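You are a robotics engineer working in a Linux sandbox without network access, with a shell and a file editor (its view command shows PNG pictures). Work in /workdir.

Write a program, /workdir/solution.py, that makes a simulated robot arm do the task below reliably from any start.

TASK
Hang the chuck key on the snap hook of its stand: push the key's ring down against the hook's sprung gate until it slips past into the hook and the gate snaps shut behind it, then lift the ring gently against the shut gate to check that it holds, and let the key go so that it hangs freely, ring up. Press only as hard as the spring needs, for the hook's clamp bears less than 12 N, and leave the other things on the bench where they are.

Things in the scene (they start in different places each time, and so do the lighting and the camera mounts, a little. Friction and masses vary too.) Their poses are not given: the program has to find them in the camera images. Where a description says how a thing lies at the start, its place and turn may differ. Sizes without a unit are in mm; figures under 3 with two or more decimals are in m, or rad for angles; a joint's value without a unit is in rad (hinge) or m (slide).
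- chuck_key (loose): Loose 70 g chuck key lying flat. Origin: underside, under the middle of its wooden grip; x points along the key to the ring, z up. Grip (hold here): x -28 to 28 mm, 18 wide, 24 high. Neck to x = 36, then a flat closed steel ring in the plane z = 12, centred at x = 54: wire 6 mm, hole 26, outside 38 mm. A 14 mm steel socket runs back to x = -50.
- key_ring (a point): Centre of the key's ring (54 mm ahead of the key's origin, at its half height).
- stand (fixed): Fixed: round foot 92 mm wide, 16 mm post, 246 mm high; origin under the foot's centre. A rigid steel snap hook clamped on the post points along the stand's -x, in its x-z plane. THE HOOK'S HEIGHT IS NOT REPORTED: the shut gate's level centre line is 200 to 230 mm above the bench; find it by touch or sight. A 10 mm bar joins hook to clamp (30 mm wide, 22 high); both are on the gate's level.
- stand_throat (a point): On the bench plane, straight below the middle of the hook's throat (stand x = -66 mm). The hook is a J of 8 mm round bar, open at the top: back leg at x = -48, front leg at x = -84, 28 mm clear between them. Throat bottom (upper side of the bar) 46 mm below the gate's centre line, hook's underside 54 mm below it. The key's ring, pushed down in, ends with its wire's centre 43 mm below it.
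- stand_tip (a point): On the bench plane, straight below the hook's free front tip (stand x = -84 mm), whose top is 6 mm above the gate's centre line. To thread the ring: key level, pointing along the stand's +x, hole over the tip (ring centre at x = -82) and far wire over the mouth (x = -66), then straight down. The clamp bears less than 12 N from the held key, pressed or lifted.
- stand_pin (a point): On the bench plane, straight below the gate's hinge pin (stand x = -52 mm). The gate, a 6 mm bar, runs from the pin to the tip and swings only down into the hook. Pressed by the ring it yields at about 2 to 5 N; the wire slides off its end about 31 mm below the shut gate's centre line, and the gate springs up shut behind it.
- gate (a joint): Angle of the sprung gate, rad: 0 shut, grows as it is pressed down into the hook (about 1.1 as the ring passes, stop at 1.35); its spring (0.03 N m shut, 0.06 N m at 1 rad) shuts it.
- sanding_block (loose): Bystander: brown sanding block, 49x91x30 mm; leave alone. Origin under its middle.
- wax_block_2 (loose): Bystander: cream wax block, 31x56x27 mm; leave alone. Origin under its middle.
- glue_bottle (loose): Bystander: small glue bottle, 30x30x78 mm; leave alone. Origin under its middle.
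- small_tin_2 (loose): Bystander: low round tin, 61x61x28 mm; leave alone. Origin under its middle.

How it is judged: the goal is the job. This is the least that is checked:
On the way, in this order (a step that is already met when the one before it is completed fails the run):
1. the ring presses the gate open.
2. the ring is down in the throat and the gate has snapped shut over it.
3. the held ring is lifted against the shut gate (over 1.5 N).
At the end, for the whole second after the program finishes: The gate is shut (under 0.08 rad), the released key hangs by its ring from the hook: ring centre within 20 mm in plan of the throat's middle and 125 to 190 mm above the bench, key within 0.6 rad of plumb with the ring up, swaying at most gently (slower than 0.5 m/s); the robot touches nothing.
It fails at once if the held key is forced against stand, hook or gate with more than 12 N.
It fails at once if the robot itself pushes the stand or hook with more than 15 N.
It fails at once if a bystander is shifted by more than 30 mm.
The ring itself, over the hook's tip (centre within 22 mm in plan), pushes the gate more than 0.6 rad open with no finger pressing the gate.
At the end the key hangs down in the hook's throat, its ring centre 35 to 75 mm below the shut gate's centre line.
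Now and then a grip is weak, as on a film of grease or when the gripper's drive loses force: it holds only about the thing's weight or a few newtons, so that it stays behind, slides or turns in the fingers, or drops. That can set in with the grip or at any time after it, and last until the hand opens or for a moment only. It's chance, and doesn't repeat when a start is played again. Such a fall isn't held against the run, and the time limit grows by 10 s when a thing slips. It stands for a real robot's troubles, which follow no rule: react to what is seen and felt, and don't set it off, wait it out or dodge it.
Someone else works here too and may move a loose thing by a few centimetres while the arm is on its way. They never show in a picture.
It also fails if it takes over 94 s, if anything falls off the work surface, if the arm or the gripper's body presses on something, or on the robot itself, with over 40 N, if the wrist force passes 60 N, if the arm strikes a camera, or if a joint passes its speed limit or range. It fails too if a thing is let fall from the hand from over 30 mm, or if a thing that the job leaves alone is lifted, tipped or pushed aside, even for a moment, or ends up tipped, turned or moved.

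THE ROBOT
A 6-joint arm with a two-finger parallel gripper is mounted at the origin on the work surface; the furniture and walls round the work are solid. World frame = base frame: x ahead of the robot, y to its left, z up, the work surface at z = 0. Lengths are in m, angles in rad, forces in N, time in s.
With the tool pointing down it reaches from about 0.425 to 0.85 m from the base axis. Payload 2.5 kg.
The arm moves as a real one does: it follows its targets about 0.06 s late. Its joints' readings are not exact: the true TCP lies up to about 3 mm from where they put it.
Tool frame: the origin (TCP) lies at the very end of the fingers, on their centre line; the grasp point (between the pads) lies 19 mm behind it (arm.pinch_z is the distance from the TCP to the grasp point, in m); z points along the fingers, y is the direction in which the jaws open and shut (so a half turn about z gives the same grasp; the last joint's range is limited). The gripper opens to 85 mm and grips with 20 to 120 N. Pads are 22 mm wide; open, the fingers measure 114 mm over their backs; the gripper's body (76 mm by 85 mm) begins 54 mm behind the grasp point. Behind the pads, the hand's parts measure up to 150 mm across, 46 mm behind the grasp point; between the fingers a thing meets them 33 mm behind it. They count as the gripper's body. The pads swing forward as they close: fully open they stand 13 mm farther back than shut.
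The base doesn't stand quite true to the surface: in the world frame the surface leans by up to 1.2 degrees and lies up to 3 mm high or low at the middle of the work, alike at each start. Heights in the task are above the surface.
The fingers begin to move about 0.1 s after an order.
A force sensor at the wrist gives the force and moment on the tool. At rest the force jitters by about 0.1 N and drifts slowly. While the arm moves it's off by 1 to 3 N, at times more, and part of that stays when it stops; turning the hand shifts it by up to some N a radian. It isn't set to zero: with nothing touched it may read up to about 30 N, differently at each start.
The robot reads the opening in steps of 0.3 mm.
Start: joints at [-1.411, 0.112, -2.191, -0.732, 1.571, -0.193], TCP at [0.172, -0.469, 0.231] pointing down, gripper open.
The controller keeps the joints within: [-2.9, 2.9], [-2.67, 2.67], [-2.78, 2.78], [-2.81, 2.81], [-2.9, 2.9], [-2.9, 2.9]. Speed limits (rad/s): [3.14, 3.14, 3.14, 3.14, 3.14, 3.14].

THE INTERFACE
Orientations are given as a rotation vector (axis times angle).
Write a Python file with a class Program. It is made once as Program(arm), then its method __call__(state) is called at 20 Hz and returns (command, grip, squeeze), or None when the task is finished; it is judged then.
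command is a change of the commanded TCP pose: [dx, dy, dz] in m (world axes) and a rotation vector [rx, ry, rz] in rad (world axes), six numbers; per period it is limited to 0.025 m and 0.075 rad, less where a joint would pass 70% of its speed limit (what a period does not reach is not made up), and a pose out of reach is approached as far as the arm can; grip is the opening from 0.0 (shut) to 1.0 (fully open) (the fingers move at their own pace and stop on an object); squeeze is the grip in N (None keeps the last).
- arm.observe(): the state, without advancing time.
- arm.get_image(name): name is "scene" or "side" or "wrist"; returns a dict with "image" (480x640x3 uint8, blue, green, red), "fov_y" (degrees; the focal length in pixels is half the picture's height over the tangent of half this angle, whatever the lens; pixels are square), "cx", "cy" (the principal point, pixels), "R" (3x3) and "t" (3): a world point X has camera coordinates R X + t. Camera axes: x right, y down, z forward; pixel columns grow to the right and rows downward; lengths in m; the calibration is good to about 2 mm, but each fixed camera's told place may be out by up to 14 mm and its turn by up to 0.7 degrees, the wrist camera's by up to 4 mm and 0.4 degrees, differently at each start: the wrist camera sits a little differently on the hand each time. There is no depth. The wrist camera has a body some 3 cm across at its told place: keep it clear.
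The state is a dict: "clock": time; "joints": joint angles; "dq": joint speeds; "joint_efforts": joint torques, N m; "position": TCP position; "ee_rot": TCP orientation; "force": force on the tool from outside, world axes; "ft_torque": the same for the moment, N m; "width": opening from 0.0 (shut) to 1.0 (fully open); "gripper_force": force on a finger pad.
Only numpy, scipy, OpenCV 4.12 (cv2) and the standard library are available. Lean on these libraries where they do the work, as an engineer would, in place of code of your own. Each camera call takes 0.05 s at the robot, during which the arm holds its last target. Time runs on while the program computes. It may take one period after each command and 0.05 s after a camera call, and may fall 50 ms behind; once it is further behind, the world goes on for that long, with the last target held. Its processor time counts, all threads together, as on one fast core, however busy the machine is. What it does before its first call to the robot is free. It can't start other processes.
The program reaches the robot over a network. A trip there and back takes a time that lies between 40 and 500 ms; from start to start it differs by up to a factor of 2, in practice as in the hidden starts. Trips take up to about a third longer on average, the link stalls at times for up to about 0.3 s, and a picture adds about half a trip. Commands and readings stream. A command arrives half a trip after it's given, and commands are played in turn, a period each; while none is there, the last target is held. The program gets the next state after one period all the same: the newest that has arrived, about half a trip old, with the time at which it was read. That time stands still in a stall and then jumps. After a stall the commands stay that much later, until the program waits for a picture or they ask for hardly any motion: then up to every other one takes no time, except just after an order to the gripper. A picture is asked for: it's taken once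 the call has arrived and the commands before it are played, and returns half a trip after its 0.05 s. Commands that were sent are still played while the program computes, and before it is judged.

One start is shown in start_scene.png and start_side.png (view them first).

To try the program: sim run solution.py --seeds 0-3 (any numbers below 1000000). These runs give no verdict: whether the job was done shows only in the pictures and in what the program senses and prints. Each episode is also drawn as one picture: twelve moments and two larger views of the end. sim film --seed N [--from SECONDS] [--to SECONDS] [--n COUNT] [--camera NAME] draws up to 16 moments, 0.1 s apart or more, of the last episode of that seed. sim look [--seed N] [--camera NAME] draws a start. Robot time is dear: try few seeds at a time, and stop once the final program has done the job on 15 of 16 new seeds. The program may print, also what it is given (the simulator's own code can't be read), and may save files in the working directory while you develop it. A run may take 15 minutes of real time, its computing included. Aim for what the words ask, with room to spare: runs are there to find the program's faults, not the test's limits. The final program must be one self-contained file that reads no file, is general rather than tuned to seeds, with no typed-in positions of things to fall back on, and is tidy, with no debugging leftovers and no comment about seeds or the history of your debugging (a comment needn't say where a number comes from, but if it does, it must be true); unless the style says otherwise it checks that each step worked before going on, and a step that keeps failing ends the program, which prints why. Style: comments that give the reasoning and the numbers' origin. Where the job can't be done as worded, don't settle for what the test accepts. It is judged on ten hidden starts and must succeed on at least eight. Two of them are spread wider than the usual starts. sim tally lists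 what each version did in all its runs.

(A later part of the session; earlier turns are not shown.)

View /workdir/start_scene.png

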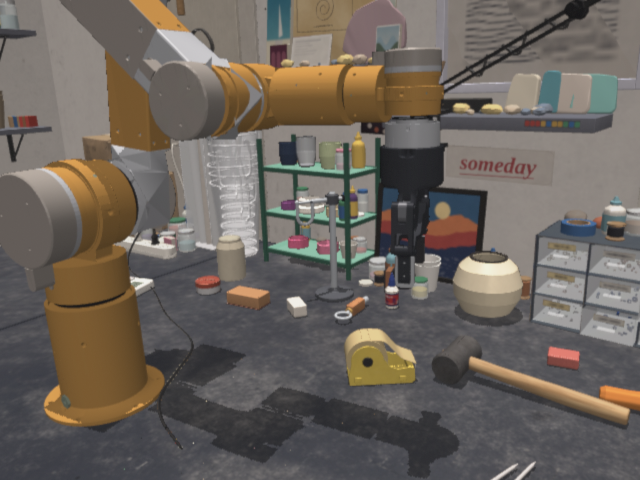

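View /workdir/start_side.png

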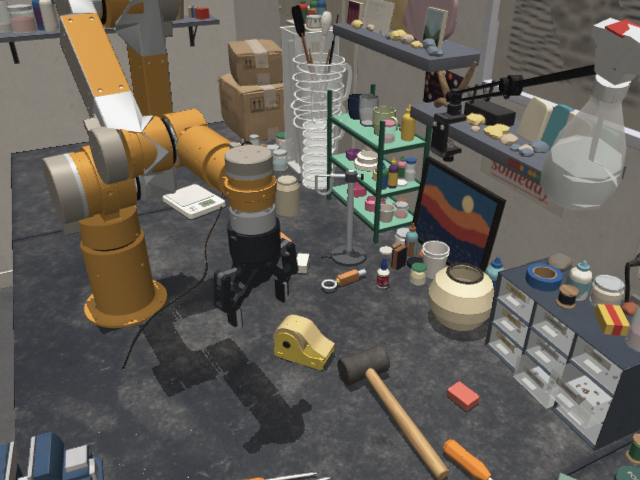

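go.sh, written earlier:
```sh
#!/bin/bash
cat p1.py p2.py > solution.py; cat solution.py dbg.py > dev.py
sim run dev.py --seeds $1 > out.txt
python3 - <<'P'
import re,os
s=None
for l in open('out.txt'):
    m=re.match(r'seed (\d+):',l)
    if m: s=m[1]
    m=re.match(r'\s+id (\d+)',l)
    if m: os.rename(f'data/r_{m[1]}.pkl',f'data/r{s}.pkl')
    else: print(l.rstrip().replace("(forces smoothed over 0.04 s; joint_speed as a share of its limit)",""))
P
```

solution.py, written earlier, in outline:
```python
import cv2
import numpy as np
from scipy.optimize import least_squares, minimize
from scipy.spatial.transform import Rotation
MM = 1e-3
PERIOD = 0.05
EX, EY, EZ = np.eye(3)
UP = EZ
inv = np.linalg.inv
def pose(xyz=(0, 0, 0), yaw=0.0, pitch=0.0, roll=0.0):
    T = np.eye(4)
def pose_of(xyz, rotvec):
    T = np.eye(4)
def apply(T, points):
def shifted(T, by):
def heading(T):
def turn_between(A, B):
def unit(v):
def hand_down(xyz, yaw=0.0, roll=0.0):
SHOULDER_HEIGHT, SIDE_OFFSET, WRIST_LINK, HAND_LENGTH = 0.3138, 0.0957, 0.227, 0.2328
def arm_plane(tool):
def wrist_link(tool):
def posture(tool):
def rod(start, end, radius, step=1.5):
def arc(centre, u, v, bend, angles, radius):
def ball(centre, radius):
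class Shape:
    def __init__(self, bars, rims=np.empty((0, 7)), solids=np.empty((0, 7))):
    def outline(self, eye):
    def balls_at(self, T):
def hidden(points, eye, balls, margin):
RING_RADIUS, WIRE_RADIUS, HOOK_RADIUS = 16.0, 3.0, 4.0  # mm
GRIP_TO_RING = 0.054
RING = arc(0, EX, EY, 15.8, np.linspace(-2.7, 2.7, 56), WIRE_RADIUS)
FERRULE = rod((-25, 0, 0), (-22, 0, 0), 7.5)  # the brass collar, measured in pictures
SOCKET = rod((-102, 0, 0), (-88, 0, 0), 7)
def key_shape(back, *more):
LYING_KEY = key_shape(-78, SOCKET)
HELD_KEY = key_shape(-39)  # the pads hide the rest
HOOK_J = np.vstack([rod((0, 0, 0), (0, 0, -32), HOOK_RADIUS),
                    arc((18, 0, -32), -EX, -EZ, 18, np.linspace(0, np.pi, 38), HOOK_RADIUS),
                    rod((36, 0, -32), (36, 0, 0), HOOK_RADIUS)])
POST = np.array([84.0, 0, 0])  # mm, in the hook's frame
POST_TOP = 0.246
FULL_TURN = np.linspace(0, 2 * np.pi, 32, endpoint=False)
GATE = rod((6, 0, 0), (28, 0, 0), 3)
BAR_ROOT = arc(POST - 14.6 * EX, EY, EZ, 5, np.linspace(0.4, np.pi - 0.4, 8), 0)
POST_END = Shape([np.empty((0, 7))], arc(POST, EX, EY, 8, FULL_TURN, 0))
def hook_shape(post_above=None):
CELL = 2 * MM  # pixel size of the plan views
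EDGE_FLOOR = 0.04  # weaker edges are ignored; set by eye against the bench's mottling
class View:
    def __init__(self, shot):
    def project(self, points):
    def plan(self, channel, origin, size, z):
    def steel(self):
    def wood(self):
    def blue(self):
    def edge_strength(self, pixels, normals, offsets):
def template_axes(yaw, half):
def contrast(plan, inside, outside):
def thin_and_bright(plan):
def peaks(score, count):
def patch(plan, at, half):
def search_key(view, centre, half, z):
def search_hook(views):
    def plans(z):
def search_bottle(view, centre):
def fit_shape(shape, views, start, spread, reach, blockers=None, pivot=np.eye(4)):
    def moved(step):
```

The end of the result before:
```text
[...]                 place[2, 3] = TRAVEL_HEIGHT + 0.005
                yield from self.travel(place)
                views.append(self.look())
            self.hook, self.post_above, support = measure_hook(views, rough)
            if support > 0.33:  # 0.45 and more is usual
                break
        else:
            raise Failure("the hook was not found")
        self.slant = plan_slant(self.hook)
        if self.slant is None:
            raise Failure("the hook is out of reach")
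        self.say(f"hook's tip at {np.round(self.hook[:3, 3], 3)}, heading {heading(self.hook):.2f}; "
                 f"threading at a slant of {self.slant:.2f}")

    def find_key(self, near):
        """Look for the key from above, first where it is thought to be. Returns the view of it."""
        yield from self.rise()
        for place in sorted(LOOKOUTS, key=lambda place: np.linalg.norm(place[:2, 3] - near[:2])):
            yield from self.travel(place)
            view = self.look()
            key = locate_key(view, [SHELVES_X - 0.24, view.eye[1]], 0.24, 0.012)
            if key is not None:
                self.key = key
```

```bash
cd /workdir && sim run solution.py --seeds 104-109 2>&1 | tail -80
```

```text
seed 104: ran (44.59 s, 0.73 s of it while the program computed)
  peaks (forces smoothed over 0.04 s; joint_speed as a share of its limit): {'wrist_N': 6.26, 'joint_speed': 0.6}
  printed:
    [  8.1 s] hook's tip at [0.476 0.065 0.22 ], heading -0.46; threading at a slant of -0.52
    [ 29.5 s] lifted the ring with 4.2 N
    [ 39.1 s] letting go 0.57 rad from plumb, the grip 12 mm above where it will hang
    [ 43.3 s] done: the gate held and the key hangs
seed 105: ran (48.64 s, 0.91 s of it while the program computed)
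  peaks (forces smoothed over 0.04 s; joint_speed as a share of its limit): {'wrist_N': 7.75, 'joint_speed': 0.57}; upsets: ['chuck_key was moved 29 mm at 11.6 s']
  printed:
    [  8.2 s] hook's tip at [0.478 0.145 0.223], heading -0.13; threading at a slant of -0.68
    [ 12.7 s] the key is 30 mm from where it was seen; reaching again
    [ 32.7 s] lifted the ring with 4.9 N
    [ 42.5 s] letting go 0.56 rad from plumb, the grip 13 mm above where it will hang
    [ 47.3 s] done: the gate held and the key hangs
seed 106: ran (91.52 s, 4.89 s of it while the program computed)
  peaks (forces smoothed over 0.04 s; joint_speed as a share of its limit): {'wrist_N': 5.02, 'joint_speed': 0.49}
  printed:
    [  8.3 s] hook's tip at [ 0.537 -0.047  0.207], heading -0.03; threading at a slant of 0.73
    [ 17.4 s] the key is 5 mm from where it was seen; reaching again
    [ 24.3 s] the key is 5 mm from where it was seen; reaching again
    [ 31.4 s] the key is 5 mm from where it was seen; reaching again
    [ 45.6 s] the key is 5 mm from where it was seen; reaching again
    [ 52.6 s] the key is 5 mm from where it was seen; reaching again
    [ 59.6 s] the key is 5 mm from where it was seen; reaching again
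    [ 73.8 s] the key is 5 mm from where it was seen; reaching again
    [ 80.7 s] the key is 5 mm from where it was seen; reaching again
    [ 87.7 s] the key is 5 mm from where it was seen; reaching again
    [ 90.1 s] stopped: could not get the fingers round the key
seed 107: ran (47.63 s, 0.79 s of it while the program computed)
  peaks (forces smoothed over 0.04 s; joint_speed as a share of its limit): {'wrist_N': 6.75, 'joint_speed': 0.39}
  printed:
    [  8.2 s] hook's tip at [0.508 0.002 0.208], heading 0.02; threading at a slant of 0.73
    [ 31.9 s] lifted the ring with 4.5 N
    [ 41.5 s] letting go 0.59 rad from plumb, the grip 14 mm above where it will hang
    [ 46.3 s] done: the gate held and the key hangs
seed 108: ran (13.13 s, 0.63 s of it while the program computed)
  peaks (forces smoothed over 0.04 s; joint_speed as a share of its limit): {'wrist_N': 1.36, 'joint_speed': 0.33}; upsets: ['chuck_key was moved 27 mm at 10.5 s']
  printed:
    [  8.1 s] hook's tip at [ 0.434 -0.003  0.21 ], heading -0.12; threading at a slant of -1.05
    [ 11.6 s] the key is 26 mm from where it was seen; reaching again
    [ 11.6 s] stopped: the key lies where the hand cannot get at it
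seed 109: ran (45.66 s, 0.71 s of it while the program computed)
  peaks (forces smoothed over 0.04 s; joint_speed as a share of its limit): {'wrist_N': 6.22, 'joint_speed': 0.45}
  printed:
    [  8.1 s] hook's tip at [0.441 0.112 0.203], heading -0.18; threading at a slant of -0.73
    [ 29.9 s] lifted the ring with 4.3 N
    [ 39.7 s] letting go 0.55 rad from plumb, the grip 13 mm above where it will hang
    [ 44.3 s] done: the gate held and the key hangs
seed 104 drawn, picture: /workdir/pics/film_79_104.png
seed 105 drawn, picture: /workdir/pics/film_79_105.png
seed 106 drawn, picture: /workdir/pics/film_79_106.png
seed 107 drawn, picture: /workdir/pics/film_79_107.png
seed 108 drawn, picture: /workdir/pics/film_79_108.png
seed 109 drawn, picture: /workdir/pics/film_79_109.png
6 run
```

View /workdir/pics/film_79_106.png

View /workdir/pics/film_79_108.png

```bash
cd /workdir && cat go.sh dbg.py an.py; ls data
```

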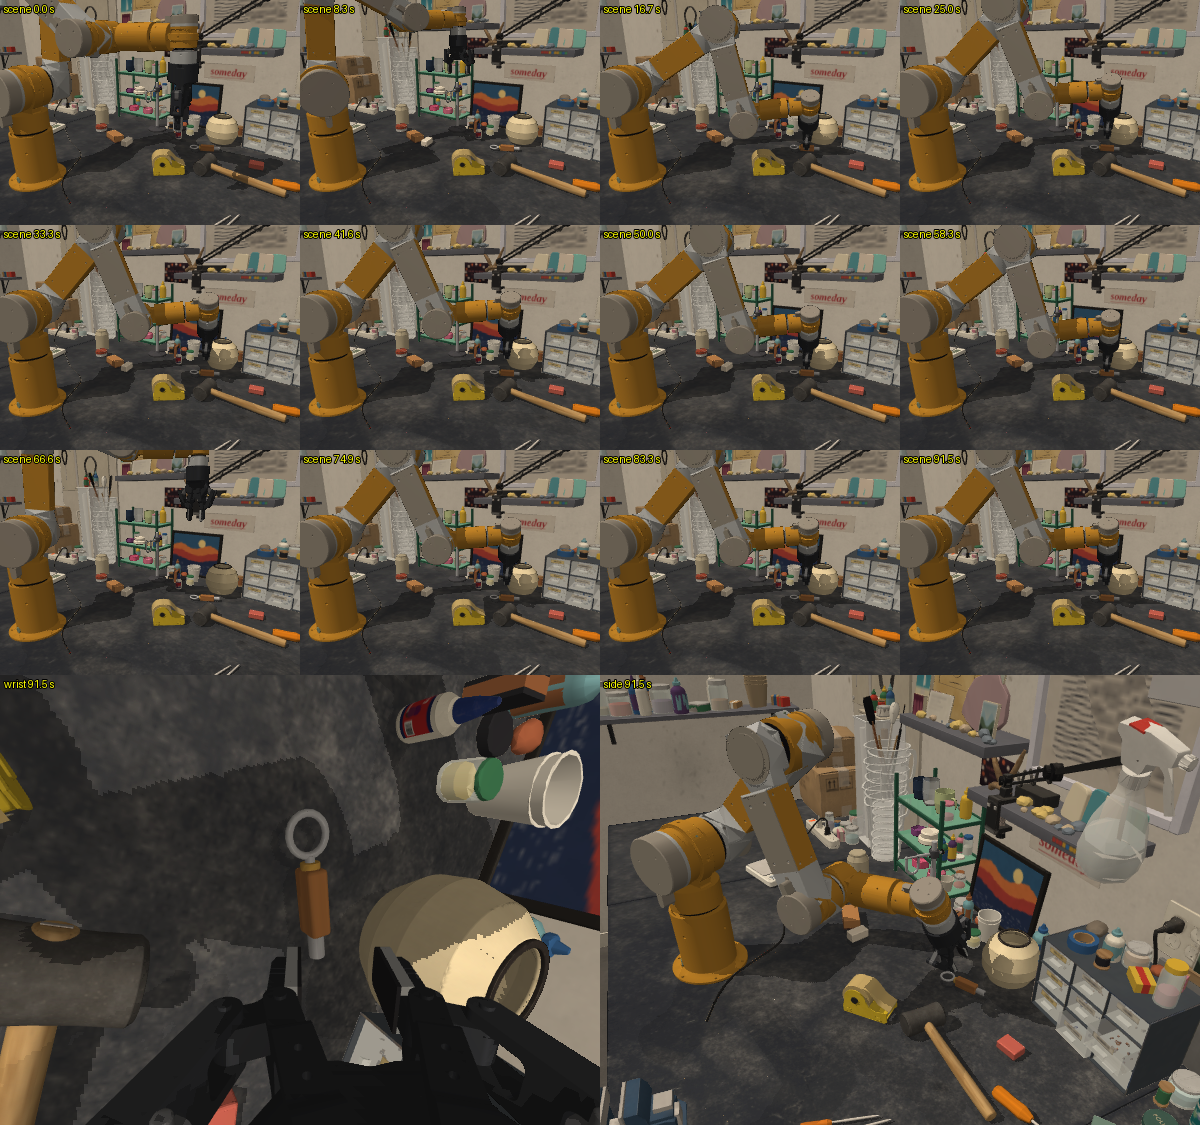

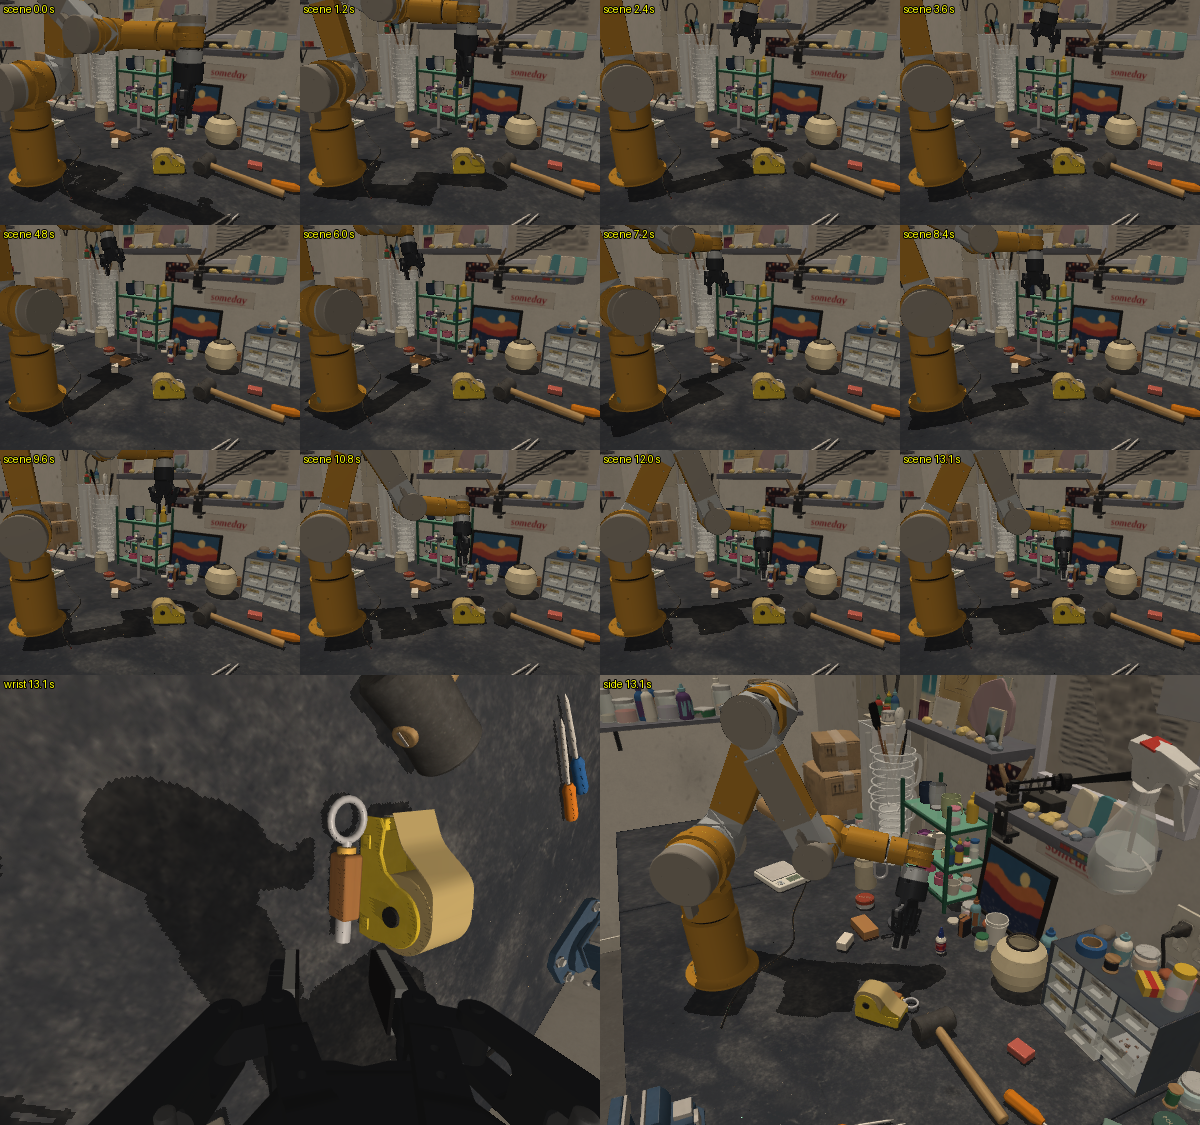

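```text
#!/bin/bash
cat p1.py p2.py > solution.py; cat solution.py dbg.py | sed "s#__INJ__#${2:-}#" > dev.py
sim run dev.py --seeds $1 > out.txt
python3 - <<'P'
import re,os
s=None
for l in open('out.txt'):
    m=re.match(r'seed (\d+):',l)
    if m: s=m[1]
    m=re.match(r'\s+id (\d+)',l)
    if m: os.rename(f'data/r_{m[1]}.pkl',f'data/r{s}.pkl')
    else: print(l.rstrip().replace("(forces smoothed over 0.04 s; joint_speed as a share of its limit)",""))
P

# ======== dev wrapper
import pickle as _pk
_ID=[335647,85482,25318,298143,755987,131569,313473,176679,18721,321063,220514,489995]
INJ={_ID[k]:v for k,v in dict(__INJ__).items()}
_fit=fit_shape; _LOG=dict(st=[],fits=[],views=[],marks=[],say=[]); _P=[None]
def fit_shape(shape,views,start,spread,reach,blockers=None,pivot=np.eye(4)):
    T,q=_fit(shape,views,start,spread,reach,blockers,pivot)
    n='lying' if shape is LYING_KEY else 'held' if shape is HELD_KEY else 'end' if shape is POST_END else 'hook'
    _LOG['fits'].append((_P[0].state['clock'],n,views[-1].idx,start,T,q,shape.outline(apply(inv(T),views[-1].eye))[0],_P[0].tool(),_P[0].hook))
    return T,q
class _Arm:
    def __init__(s,a): s.a=a
    def observe(s): return s.a.observe()
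    def get_image(s,n):
        im=s.a.get_image(n); _LOG['views'].append(im); return im
_V=View
class View(_V):
    def __init__(s,shot): super().__init__(shot); s.idx=len(_LOG['views'])-1
_Prog=Program
class Program(_Prog):
    def __init__(s,arm):
        _P[0]=s; super().__init__(_Arm(arm)); s.id=int(abs(s.state['force'][0])*1e5)
    def __call__(s,st):
        inj=INJ.get(int(abs(s.f0)*1e5)) if hasattr(s,'f0') else None
        if not hasattr(s,'f0'): s.f0=s.id/1e5+1e-7; s.t_inj=None; s.over=False; s.n_in=0
        active=inj and s.t_inj is not None and not s.over
        if active and inj[3]!=1: st=dict(st,gripper_force=SQUEEZE)
        try: r=super().__call__(st)
        except Exception:
            import traceback; print(traceback.format_exc()); r=None
        g=s.steps; names=[]
        while g is not None and getattr(g,'gi_frame',None): names.append(g.gi_code.co_name); g=g.gi_yieldfrom
        _LOG['st'].append((st,s.force(),s.target,'/'.join(names[1:]),s.hook,s.grip))
        if inj and r is not None:
            where,ticks,dur,gap=inj
            if s.t_inj is None and where in '/'.join(names):
                s.n_in+=1
                if s.n_in>=ticks: s.t_inj=st['clock']; print('INJECT',st['clock'],inj)
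            if s.t_inj is not None and not s.over:
                if r[1]>0.3 or st['clock']>s.t_inj+dur: s.over=True
                else: r=(r[0],gap/85,20)
        if inj and len(_LOG['views'])!=getattr(s,'nv',0):
            s.nv=len(_LOG['views']); _pk.dump(_LOG['views'][-1],open('data/v_%d_%02d.pkl'%(s.id,s.nv-1),'wb'))
        if r is None:
            print('id',s.id); _pk.dump(_LOG,open('data/r_%d.pkl'%s.id,'wb'))
        return r
import sys,pickle
from p1 import *
np.set_printoptions(precision=1,suppress=True,linewidth=200)
def show(T): return np.r_[T[:3,3]*1000,np.degrees(Rotation.from_matrix(T[:3,:3]).as_euler('ZYX'))]
L=pickle.load(open(f'data/r{sys.argv[1]}.pkl','rb'))
if sys.argv[2]=='fits':
    ims={}
    for t,n,i,s,T,q,pts,tool,hook in L['fits']:
        print(f'{t:5.1f} v{i} {n:5s} q={q:.2f}',show(inv(tool)@T if n=='held' else T),'d',(T-s)[:3,3]*1e3, show(inv(hook)@T) if n=='held' else '')
        ims.setdefault(i,{})[n]=(T,pts,t)
    out=[];a=int(sys.argv[3]) if len(sys.argv)>3 else 0
    for i in range(a,len(L['views'])):
        v=View(L['views'][i]);im=L['views'][i]['image'].copy()
        for n,(T,pts,t) in ims.get(i,{}).items():
            for p in v.project(apply(T,pts)): cv2.circle(im,tuple(np.round(p*8).astype(int)),4,(0,0,255) if n=='hook' else (0,200,0),-1,shift=3)
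        im=im[:400,100:600].copy();cv2.putText(im,str(i),(5,25),0,.9,(0,255,255),2);out.append(im)
    out=out[:16];out+=[0*out[0]]*(-len(out)%4)
    cv2.imwrite('m.png',np.vstack([np.hstack(out[i:i+4]) for i in range(0,len(out),4)]))
else:
    a,b=float(sys.argv[2]),float(sys.argv[3]);k=int(sys.argv[4]) if len(sys.argv)>4 else 1;f0=None
    for st,f,tg,n,hook,grip in [r for r in L['st'] if a<=r[0]['clock']<=b][::k]:
        if f0 is None:f0=f
        tool=pose_of(st['position'],st['ee_rot'])
        print(f"{st['clock']:.2f}",show(inv(hook)@tool@grip)[:5] if grip is not None else st['position']*1e3,'F',f-f0,'e',(tg-tool)[:3,3]*1e3,f"w{st['width']*85:.1f} g{st['gripper_force']:.0f}",n)
c0.pkl
c10.pkl
c3.pkl
c8.pkl
kin.pkl
r0.pkl
r1.pkl
r10.pkl
r11.pkl
r12.pkl
r13.pkl
r14.pkl
r15.pkl
r16.pkl
r17.pkl
r18.pkl
r19.pkl
r2.pkl
r20.pkl
r21.pkl
r22.pkl
r23.pkl
r25.pkl
r26.pkl
r27.pkl
r3.pkl
r38.pkl
r4.pkl
r41.pkl
r5.pkl
r53.pkl
r59.pkl
r6.pkl
r7.pkl
r8.pkl
r9.pkl
s0.pkl
s1.pkl
s10.pkl
s11.pkl
s2.pkl
s3.pkl
s4.pkl
s5.pkl
s6.pkl
s7.pkl
s8.pkl
s9.pkl
v_220514_00.pkl
v_220514_01.pkl
v_220514_02.pkl
v_220514_03.pkl
v_220514_04.pkl
v_220514_05.pkl
v_220514_06.pkl
v_220514_07.pkl
v_220514_08.pkl
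v_220514_09.pkl
v_220514_10.pkl
v_220514_11.pkl
v_220514_12.pkl
v_220514_13.pkl
v_220514_14.pkl
v_220514_15.pkl
v_220514_16.pkl
v_220514_17.pkl
v_220514_18.pkl
v_220514_19.pkl
v_220514_20.pkl
v_220514_21.pkl
v_220514_22.pkl
v_220514_23.pkl
v_220514_24.pkl
v_220514_25.pkl
v_220514_26.pkl
v_220514_27.pkl
v_220514_28.pkl
v_220514_29.pkl
v_220514_30.pkl
v_220514_31.pkl
v_220514_32.pkl
v_220514_33.pkl
v_220514_34.pkl
v_220514_35.pkl
v_220514_36.pkl
v_220514_37.pkl
v_220514_38.pkl
v_220514_39.pkl
v_220514_40.pkl
v_335647_00.pkl
v_335647_01.pkl
v_335647_02.pkl
v_335647_03.pkl
v_335647_04.pkl
v_335647_05.pkl
v_335647_06.pkl
v_335647_07.pkl
v_335647_08.pkl
v_335647_09.pkl
v_335647_10.pkl
v_335647_11.pkl
v_335647_12.pkl
v_335647_13.pkl
v_335647_14.pkl
v_335647_15.pkl
v_335647_16.pkl
v_335647_17.pkl
v_335647_18.pkl
v_335647_19.pkl
v_335647_20.pkl
v_335647_21.pkl
v_335647_22.pkl
v_335647_23.pkl
v_335647_24.pkl
v_335647_25.pkl
v_335647_26.pkl
v_335647_27.pkl
v_335647_28.pkl
v_335647_29.pkl
v_335647_30.pkl
v_335647_31.pkl
v_335647_32.pkl
v_335647_33.pkl
v_335647_34.pkl
v_335647_35.pkl
v_335647_36.pkl
v_335647_37.pkl
v_335647_38.pkl
v_335647_39.pkl
v_335647_40.pkl
v_335647_41.pkl
v_335647_42.pkl
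v_335647_43.pkl
v_755987_00.pkl
v_755987_01.pkl
v_755987_02.pkl
v_755987_03.pkl
v_755987_04.pkl
v_755987_05.pkl
v_755987_06.pkl
v_755987_07.pkl
v_755987_08.pkl
v_755987_09.pkl
v_755987_10.pkl
v_755987_11.pkl
v_755987_12.pkl
v_755987_13.pkl
v_755987_14.pkl
v_755987_15.pkl
v_755987_16.pkl
v_755987_17.pkl
v_755987_18.pkl
v_755987_19.pkl
v_755987_20.pkl
v_755987_21.pkl
v_755987_22.pkl
v_755987_23.pkl
v_755987_24.pkl
v_755987_25.pkl
v_755987_26.pkl
v_755987_27.pkl
v_755987_28.pkl
v_755987_29.pkl
v_755987_30.pkl
v_755987_31.pkl
v_755987_32.pkl
v_755987_33.pkl
v_755987_34.pkl
v_755987_35.pkl
v_755987_36.pkl
v_755987_37.pkl
v_755987_38.pkl
v_755987_39.pkl
v_755987_40.pkl
v_755987_41.pkl
v_755987_42.pkl
v_755987_43.pkl
v_755987_44.pkl
v_755987_45.pkl
v_755987_46.pkl
v_755987_47.pkl
v_755987_48.pkl
v_755987_49.pkl
v_755987_50.pkl
v_755987_51.pkl
v_755987_52.pkl
v_755987_53.pkl
v_755987_54.pkl
```

```bash
cd /workdir && sed -i 's/^        g=s.steps; names=\[\]/        if st["clock"]>__STOP__: r=None\n        g=s.steps; names=[]/' dbg.py && sed -i 's/| sed "s#__INJ__#${2:-}#"/| sed "s#__INJ__#${2:-}#; s#__STOP__#${STOP:-999}#"/' go.sh && STOP=19 ./go.sh 106,108 && python3 an.py 106 fits 4 && cp m.png m106.png && python3 an.py 108 fits 4
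```

```text
seed 106: ran (20.37 s, 0.91 s of it while the program computed)
  peaks : {'wrist_N': 4.62, 'joint_speed': 0.49}
  printed:
    [  8.3 s] hook's tip at [ 0.537 -0.047  0.207], heading -0.03; threading at a slant of 0.73
    [ 17.3 s] the key is 5 mm from where it was seen; reaching again
seed 108: ran (14.65 s, 0.81 s of it while the program computed)
  peaks : {'wrist_N': 1.35, 'joint_speed': 0.33}; upsets: ['chuck_key was moved 27 mm at 10.4 s']
  printed:
    [  8.1 s] hook's tip at [ 0.434 -0.003  0.21 ], heading -0.12; threading at a slant of -1.05
    [ 11.5 s] the key is 26 mm from where it was seen; reaching again
    [ 13.1 s] the key is 25 mm from where it was seen; reaching again
    [ 13.1 s] stopped: the key lies where the hand cannot get at it
seed 106 drawn, picture: /workdir/pics/film_81_106.png
seed 108 drawn, picture: /workdir/pics/film_81_108.png
2 run
  8.3 v3 hook  q=0.71 [537.3 -47.2 207.2  -1.6   0.7   0.4] d [1.3 0.8 3.2] 
  8.3 v3 end   q=0.61 [537.3 -47.9 242.8  -1.6   0.7   0.4] d [-0.4 -0.4 -3.2] 
  8.3 v3 hook  q=0.69 [537.2 -47.2 207.2  -1.7   0.8   0.4] d [-0.1  0.   0.1] 
  9.8 v4 lying q=0.91 [ 514.6 -318.8    9.5  116.5   -0.2    0.1] d [-1.4 -0.1 -2.5] 
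  9.8 v4 lying q=0.91 [ 514.6 -318.8    9.5  116.5   -0.2    0.1] d [-1.4 -0.1 -2.5] 
  9.8 v4 lying q=0.91 [ 514.6 -318.8    9.6  116.6   -0.2    0.1] d [-1.4 -0.1 -2.4] 
 12.9 v5 lying q=0.64 [ 513.2 -321.9    9.8  113.    -0.1   -0.1] d [0.6 0.9 0.2] 
 12.9 v5 lying q=0.91 [ 513.4 -321.9    9.4  116.3   -0.4   -0.3] d [ 0.8  0.9 -0.1] 
 12.9 v5 lying q=0.91 [ 513.4 -321.9    9.4  116.4   -0.4   -0.3] d [ 0.7  0.9 -0.1] 
 15.5 v6 lying q=0.61 [ 513.  -322.2   10.5  111.2   -0.3    0.1] d [-0.4 -0.4  1.1] 
 15.5 v6 lying q=0.91 [ 513.2 -322.2   10.2  116.5   -0.5   -0.2] d [-0.2 -0.3  0.8] 
 15.5 v6 lying q=0.90 [ 513.2 -322.2   10.2  116.5   -0.6   -0.2] d [-0.2 -0.3  0.8] 
 17.3 v7 lying q=0.62 [ 512.9 -322.4   10.9  107.5   -0.6    0.1] d [-2.3 -0.2  0.8] 
 17.3 v7 lying q=0.63 [ 513.  -322.4   10.9  111.6   -0.5    0.1] d [-2.3 -0.2  0.8] 
 17.3 v7 lying q=0.66 [ 512.9 -322.4   11.   113.9   -0.6    0.1] d [-2.3 -0.2  0.8] 
  8.1 v3 hook  q=0.72 [434.2  -3.  210.1  -6.6   0.6   0.1] d [-0.3  0.2  1.1] 
  8.1 v3 end   q=0.59 [434.3  -3.1 240.2  -6.6   0.6   0.1] d [-0.3  0.  -5.8] 
  8.1 v3 hook  q=0.71 [434.1  -3.  210.   -6.6   0.6   0.1] d [-0.1  0.  -0. ] 
  9.5 v4 lying q=1.00 [ 385.9 -320.8    5.2  -52.7    0.1    0. ] d [-2.1 -1.8 -6.8] 
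  9.5 v4 lying q=1.00 [ 385.9 -320.8    5.2  -52.7   -0.     0. ] d [-2.1 -1.8 -6.8] 
  9.5 v4 lying q=1.00 [ 385.9 -320.8    5.2  -52.7   -0.1    0. ] d [-2.1 -1.8 -6.8] 
 11.5 v5 lying q=0.66 [ 372.1 -342.9    9.2  -67.5    0.1   -0.3] d [2.2 2.  4. ] 
 11.5 v5 lying q=0.66 [ 372.2 -342.8    9.3  -63.5    0.2   -0.3] d [2.3 2.  4.1] 
 11.5 v5 lying q=0.66 [ 372.2 -342.8    9.3  -63.4    0.1   -0.3] d [2.3 2.  4.1] 
 13.1 v6 lying q=0.62 [ 373.  -342.8    8.3  -61.6   -0.3   -0.1] d [ 0.9  0.1 -0.9] 
 13.1 v6 lying q=0.63 [ 373.  -342.8    8.3  -57.8   -0.3   -0.2] d [ 0.9  0.1 -0.9] 
 13.1 v6 lying q=0.93 [ 372.8 -342.8    7.8  -52.7   -0.5   -0.4] d [ 0.6  0.  -1.4]
```

View /workdir/m106.png

View /workdir/m.png

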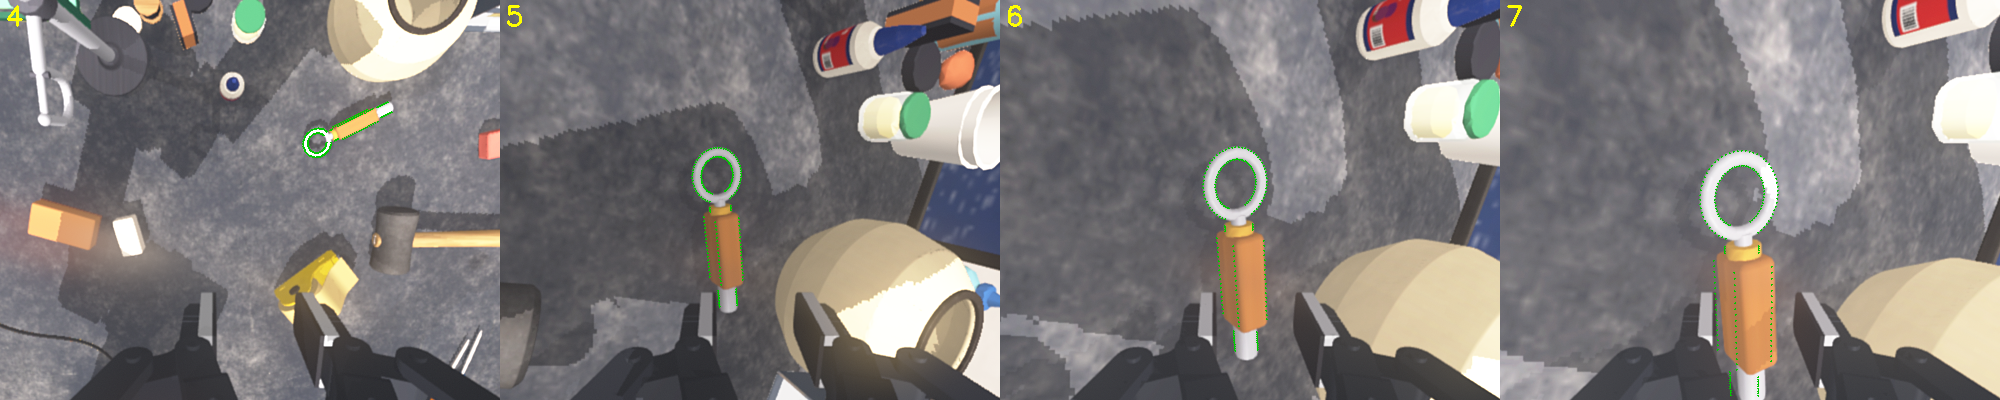

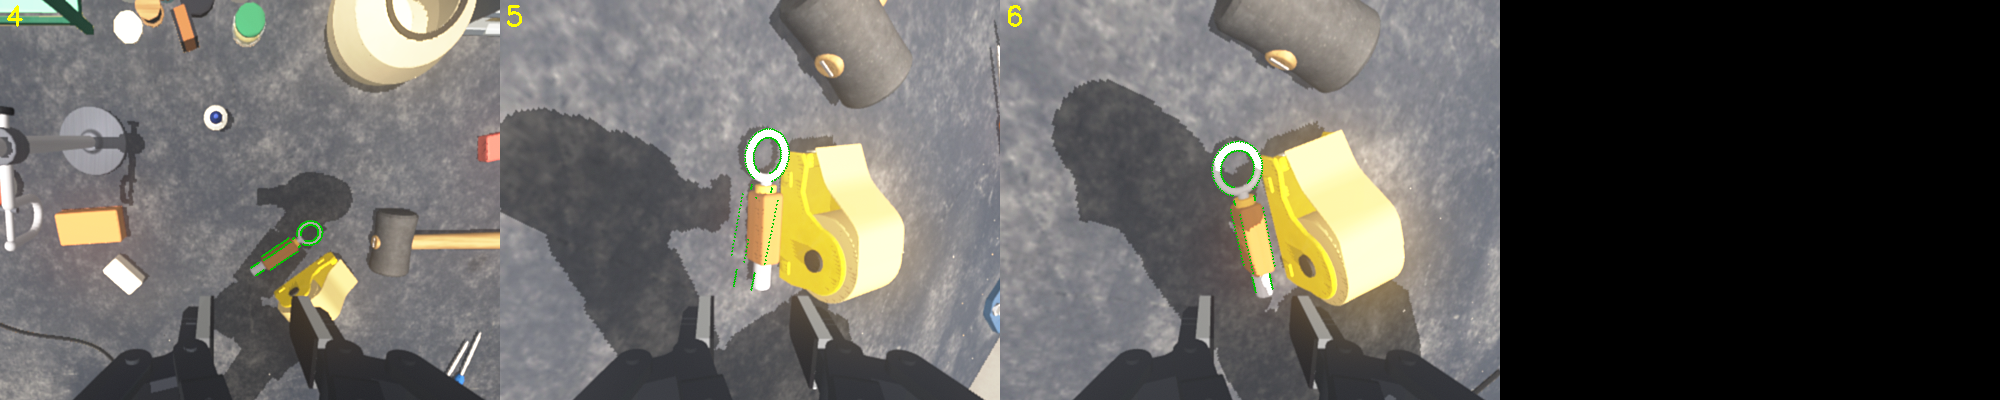

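```bash
cd /workdir && cat > disp.py <<'E'
import pickle
from solution import *
out=[]
for s,i in ((108,4),(108,5),(108,6),(106,4)):
    L=pickle.load(open(f'data/r{s}.pkl','rb')); v=View(L['views'][i]); im=L['views'][i]['image']
    c=v.project(np.array([[0.31,-0.34,0.03]]))[0]; x0,y0=int(c[0]-110),int(c[1]-110)
    k=4; big=cv2.resize(im[y0:y0+220,x0:x0+220],None,fx=k,fy=k,interpolation=cv2.INTER_CUBIC)
    for x in range((x0//20+1)*20,x0+220,20): cv2.line(big,(int((x-x0+.5)*k),0),(int((x-x0+.5)*k),10),(0,0,255)); cv2.putText(big,str(x),((x-x0)*k-12,24),0,.45,(0,0,255))
    for y in range((y0//20+1)*20,y0+220,20): cv2.line(big,(0,int((y-y0+.5)*k)),(10,int((y-y0+.5)*k)),(0,0,255)); cv2.putText(big,str(y),(12,(y-y0)*k+6),0,.45,(0,0,255))
    print(s,i,x0,y0,v.eye); out.append(big)
cv2.imwrite('m.png',np.vstack([np.hstack(out[:2]),np.hstack(out[2:])]))
E
python3 disp.py
```

View /workdir/m.png

```text
108 4 312 176 [ 0.53005802 -0.18103454  0.49158166]
108 5 321 98 [ 0.50517717 -0.26245246  0.21344756]
108 6 311 96 [ 0.47317607 -0.32827455  0.23138701]
106 4 312 175 [ 0.52942478 -0.18072554  0.49217731]
```

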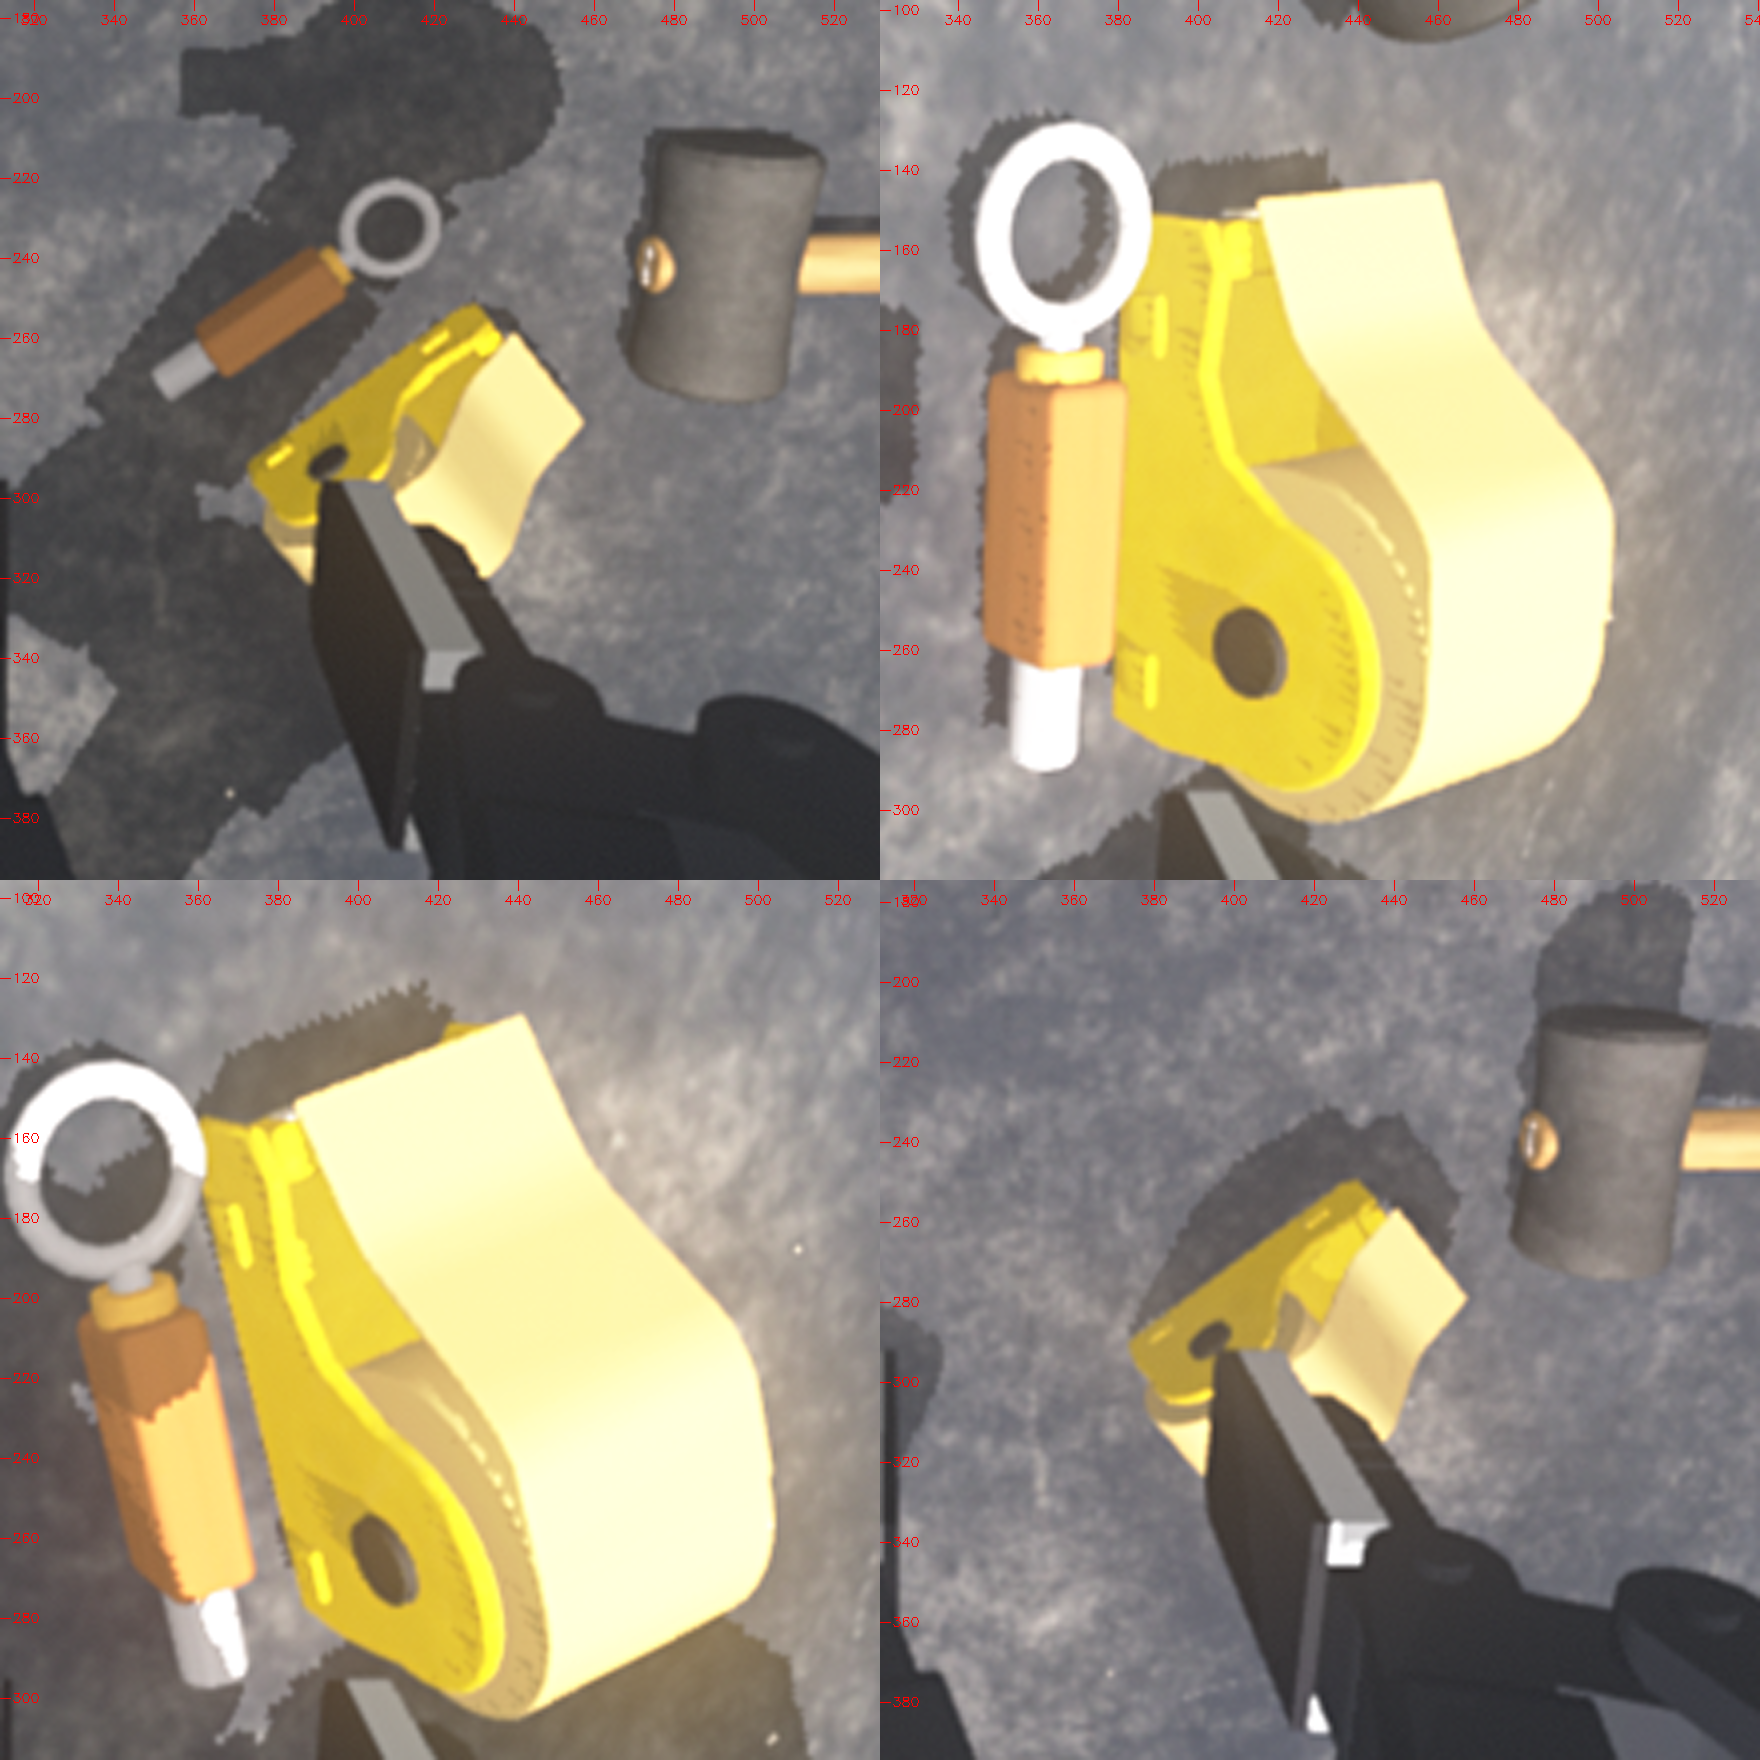

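```bash
cd /workdir && cat > tri2.py <<'E'
import pickle
from solution import *
np.set_printoptions(precision=1,suppress=True)
L=pickle.load(open('data/r108.pkl','rb')); V=[View(L['views'][i]) for i in (4,5,6)]
O=[(312,176,0,0),(321,98,880,0),(311,96,0,880)]
P=dict(front_base=[(478,303),(1153,214),(205,1117)],back_base=[(247,465),(1114,715),(302,1607)],
 tape_near=[(512,334),(1259,200),(296,1103)],tape_far=[(585,422),(1440,182),(524,1014)],hub=[(327,461),(1250,652),(385,1560)])
key=[f[4] for f in L['fits'] if f[1]=='lying'][-1]
for n,p in P.items():
    px=[np.array([(u-o[2])/4+o[0]-.5,(v-o[3])/4+o[1]-.5]) for (u,v),o in zip(p,O)]
    r=least_squares(lambda X:np.concatenate([v.project(X[None])[0]-q for v,q in zip(V,px)]),[.3,-.3,.02])
    print(n,r.x*1e3,'res',abs(r.fun).max().round(1),'in key',apply(inv(key),r.x)*1e3)
E
python3 tri2.py
```

```text
front_base [ 357.2 -358.2    6.4] res 1.5 in key [  2.8 -21.7  -1.6]
back_base [ 286.7 -275.3   -2.6] res 1.0 in key [-106.   -27.4   -9.7]
tape_near [ 354.  -363.9   28. ] res 1.5 in key [  5.5 -27.8  19.9]
tape_far [ 319.  -393.7   28.6] res 0.8 in key [  8.  -73.7  20.2]
hub [ 307.7 -297.1   39.4] res 1.2 in key [-75.6 -24.2  32.1]
```

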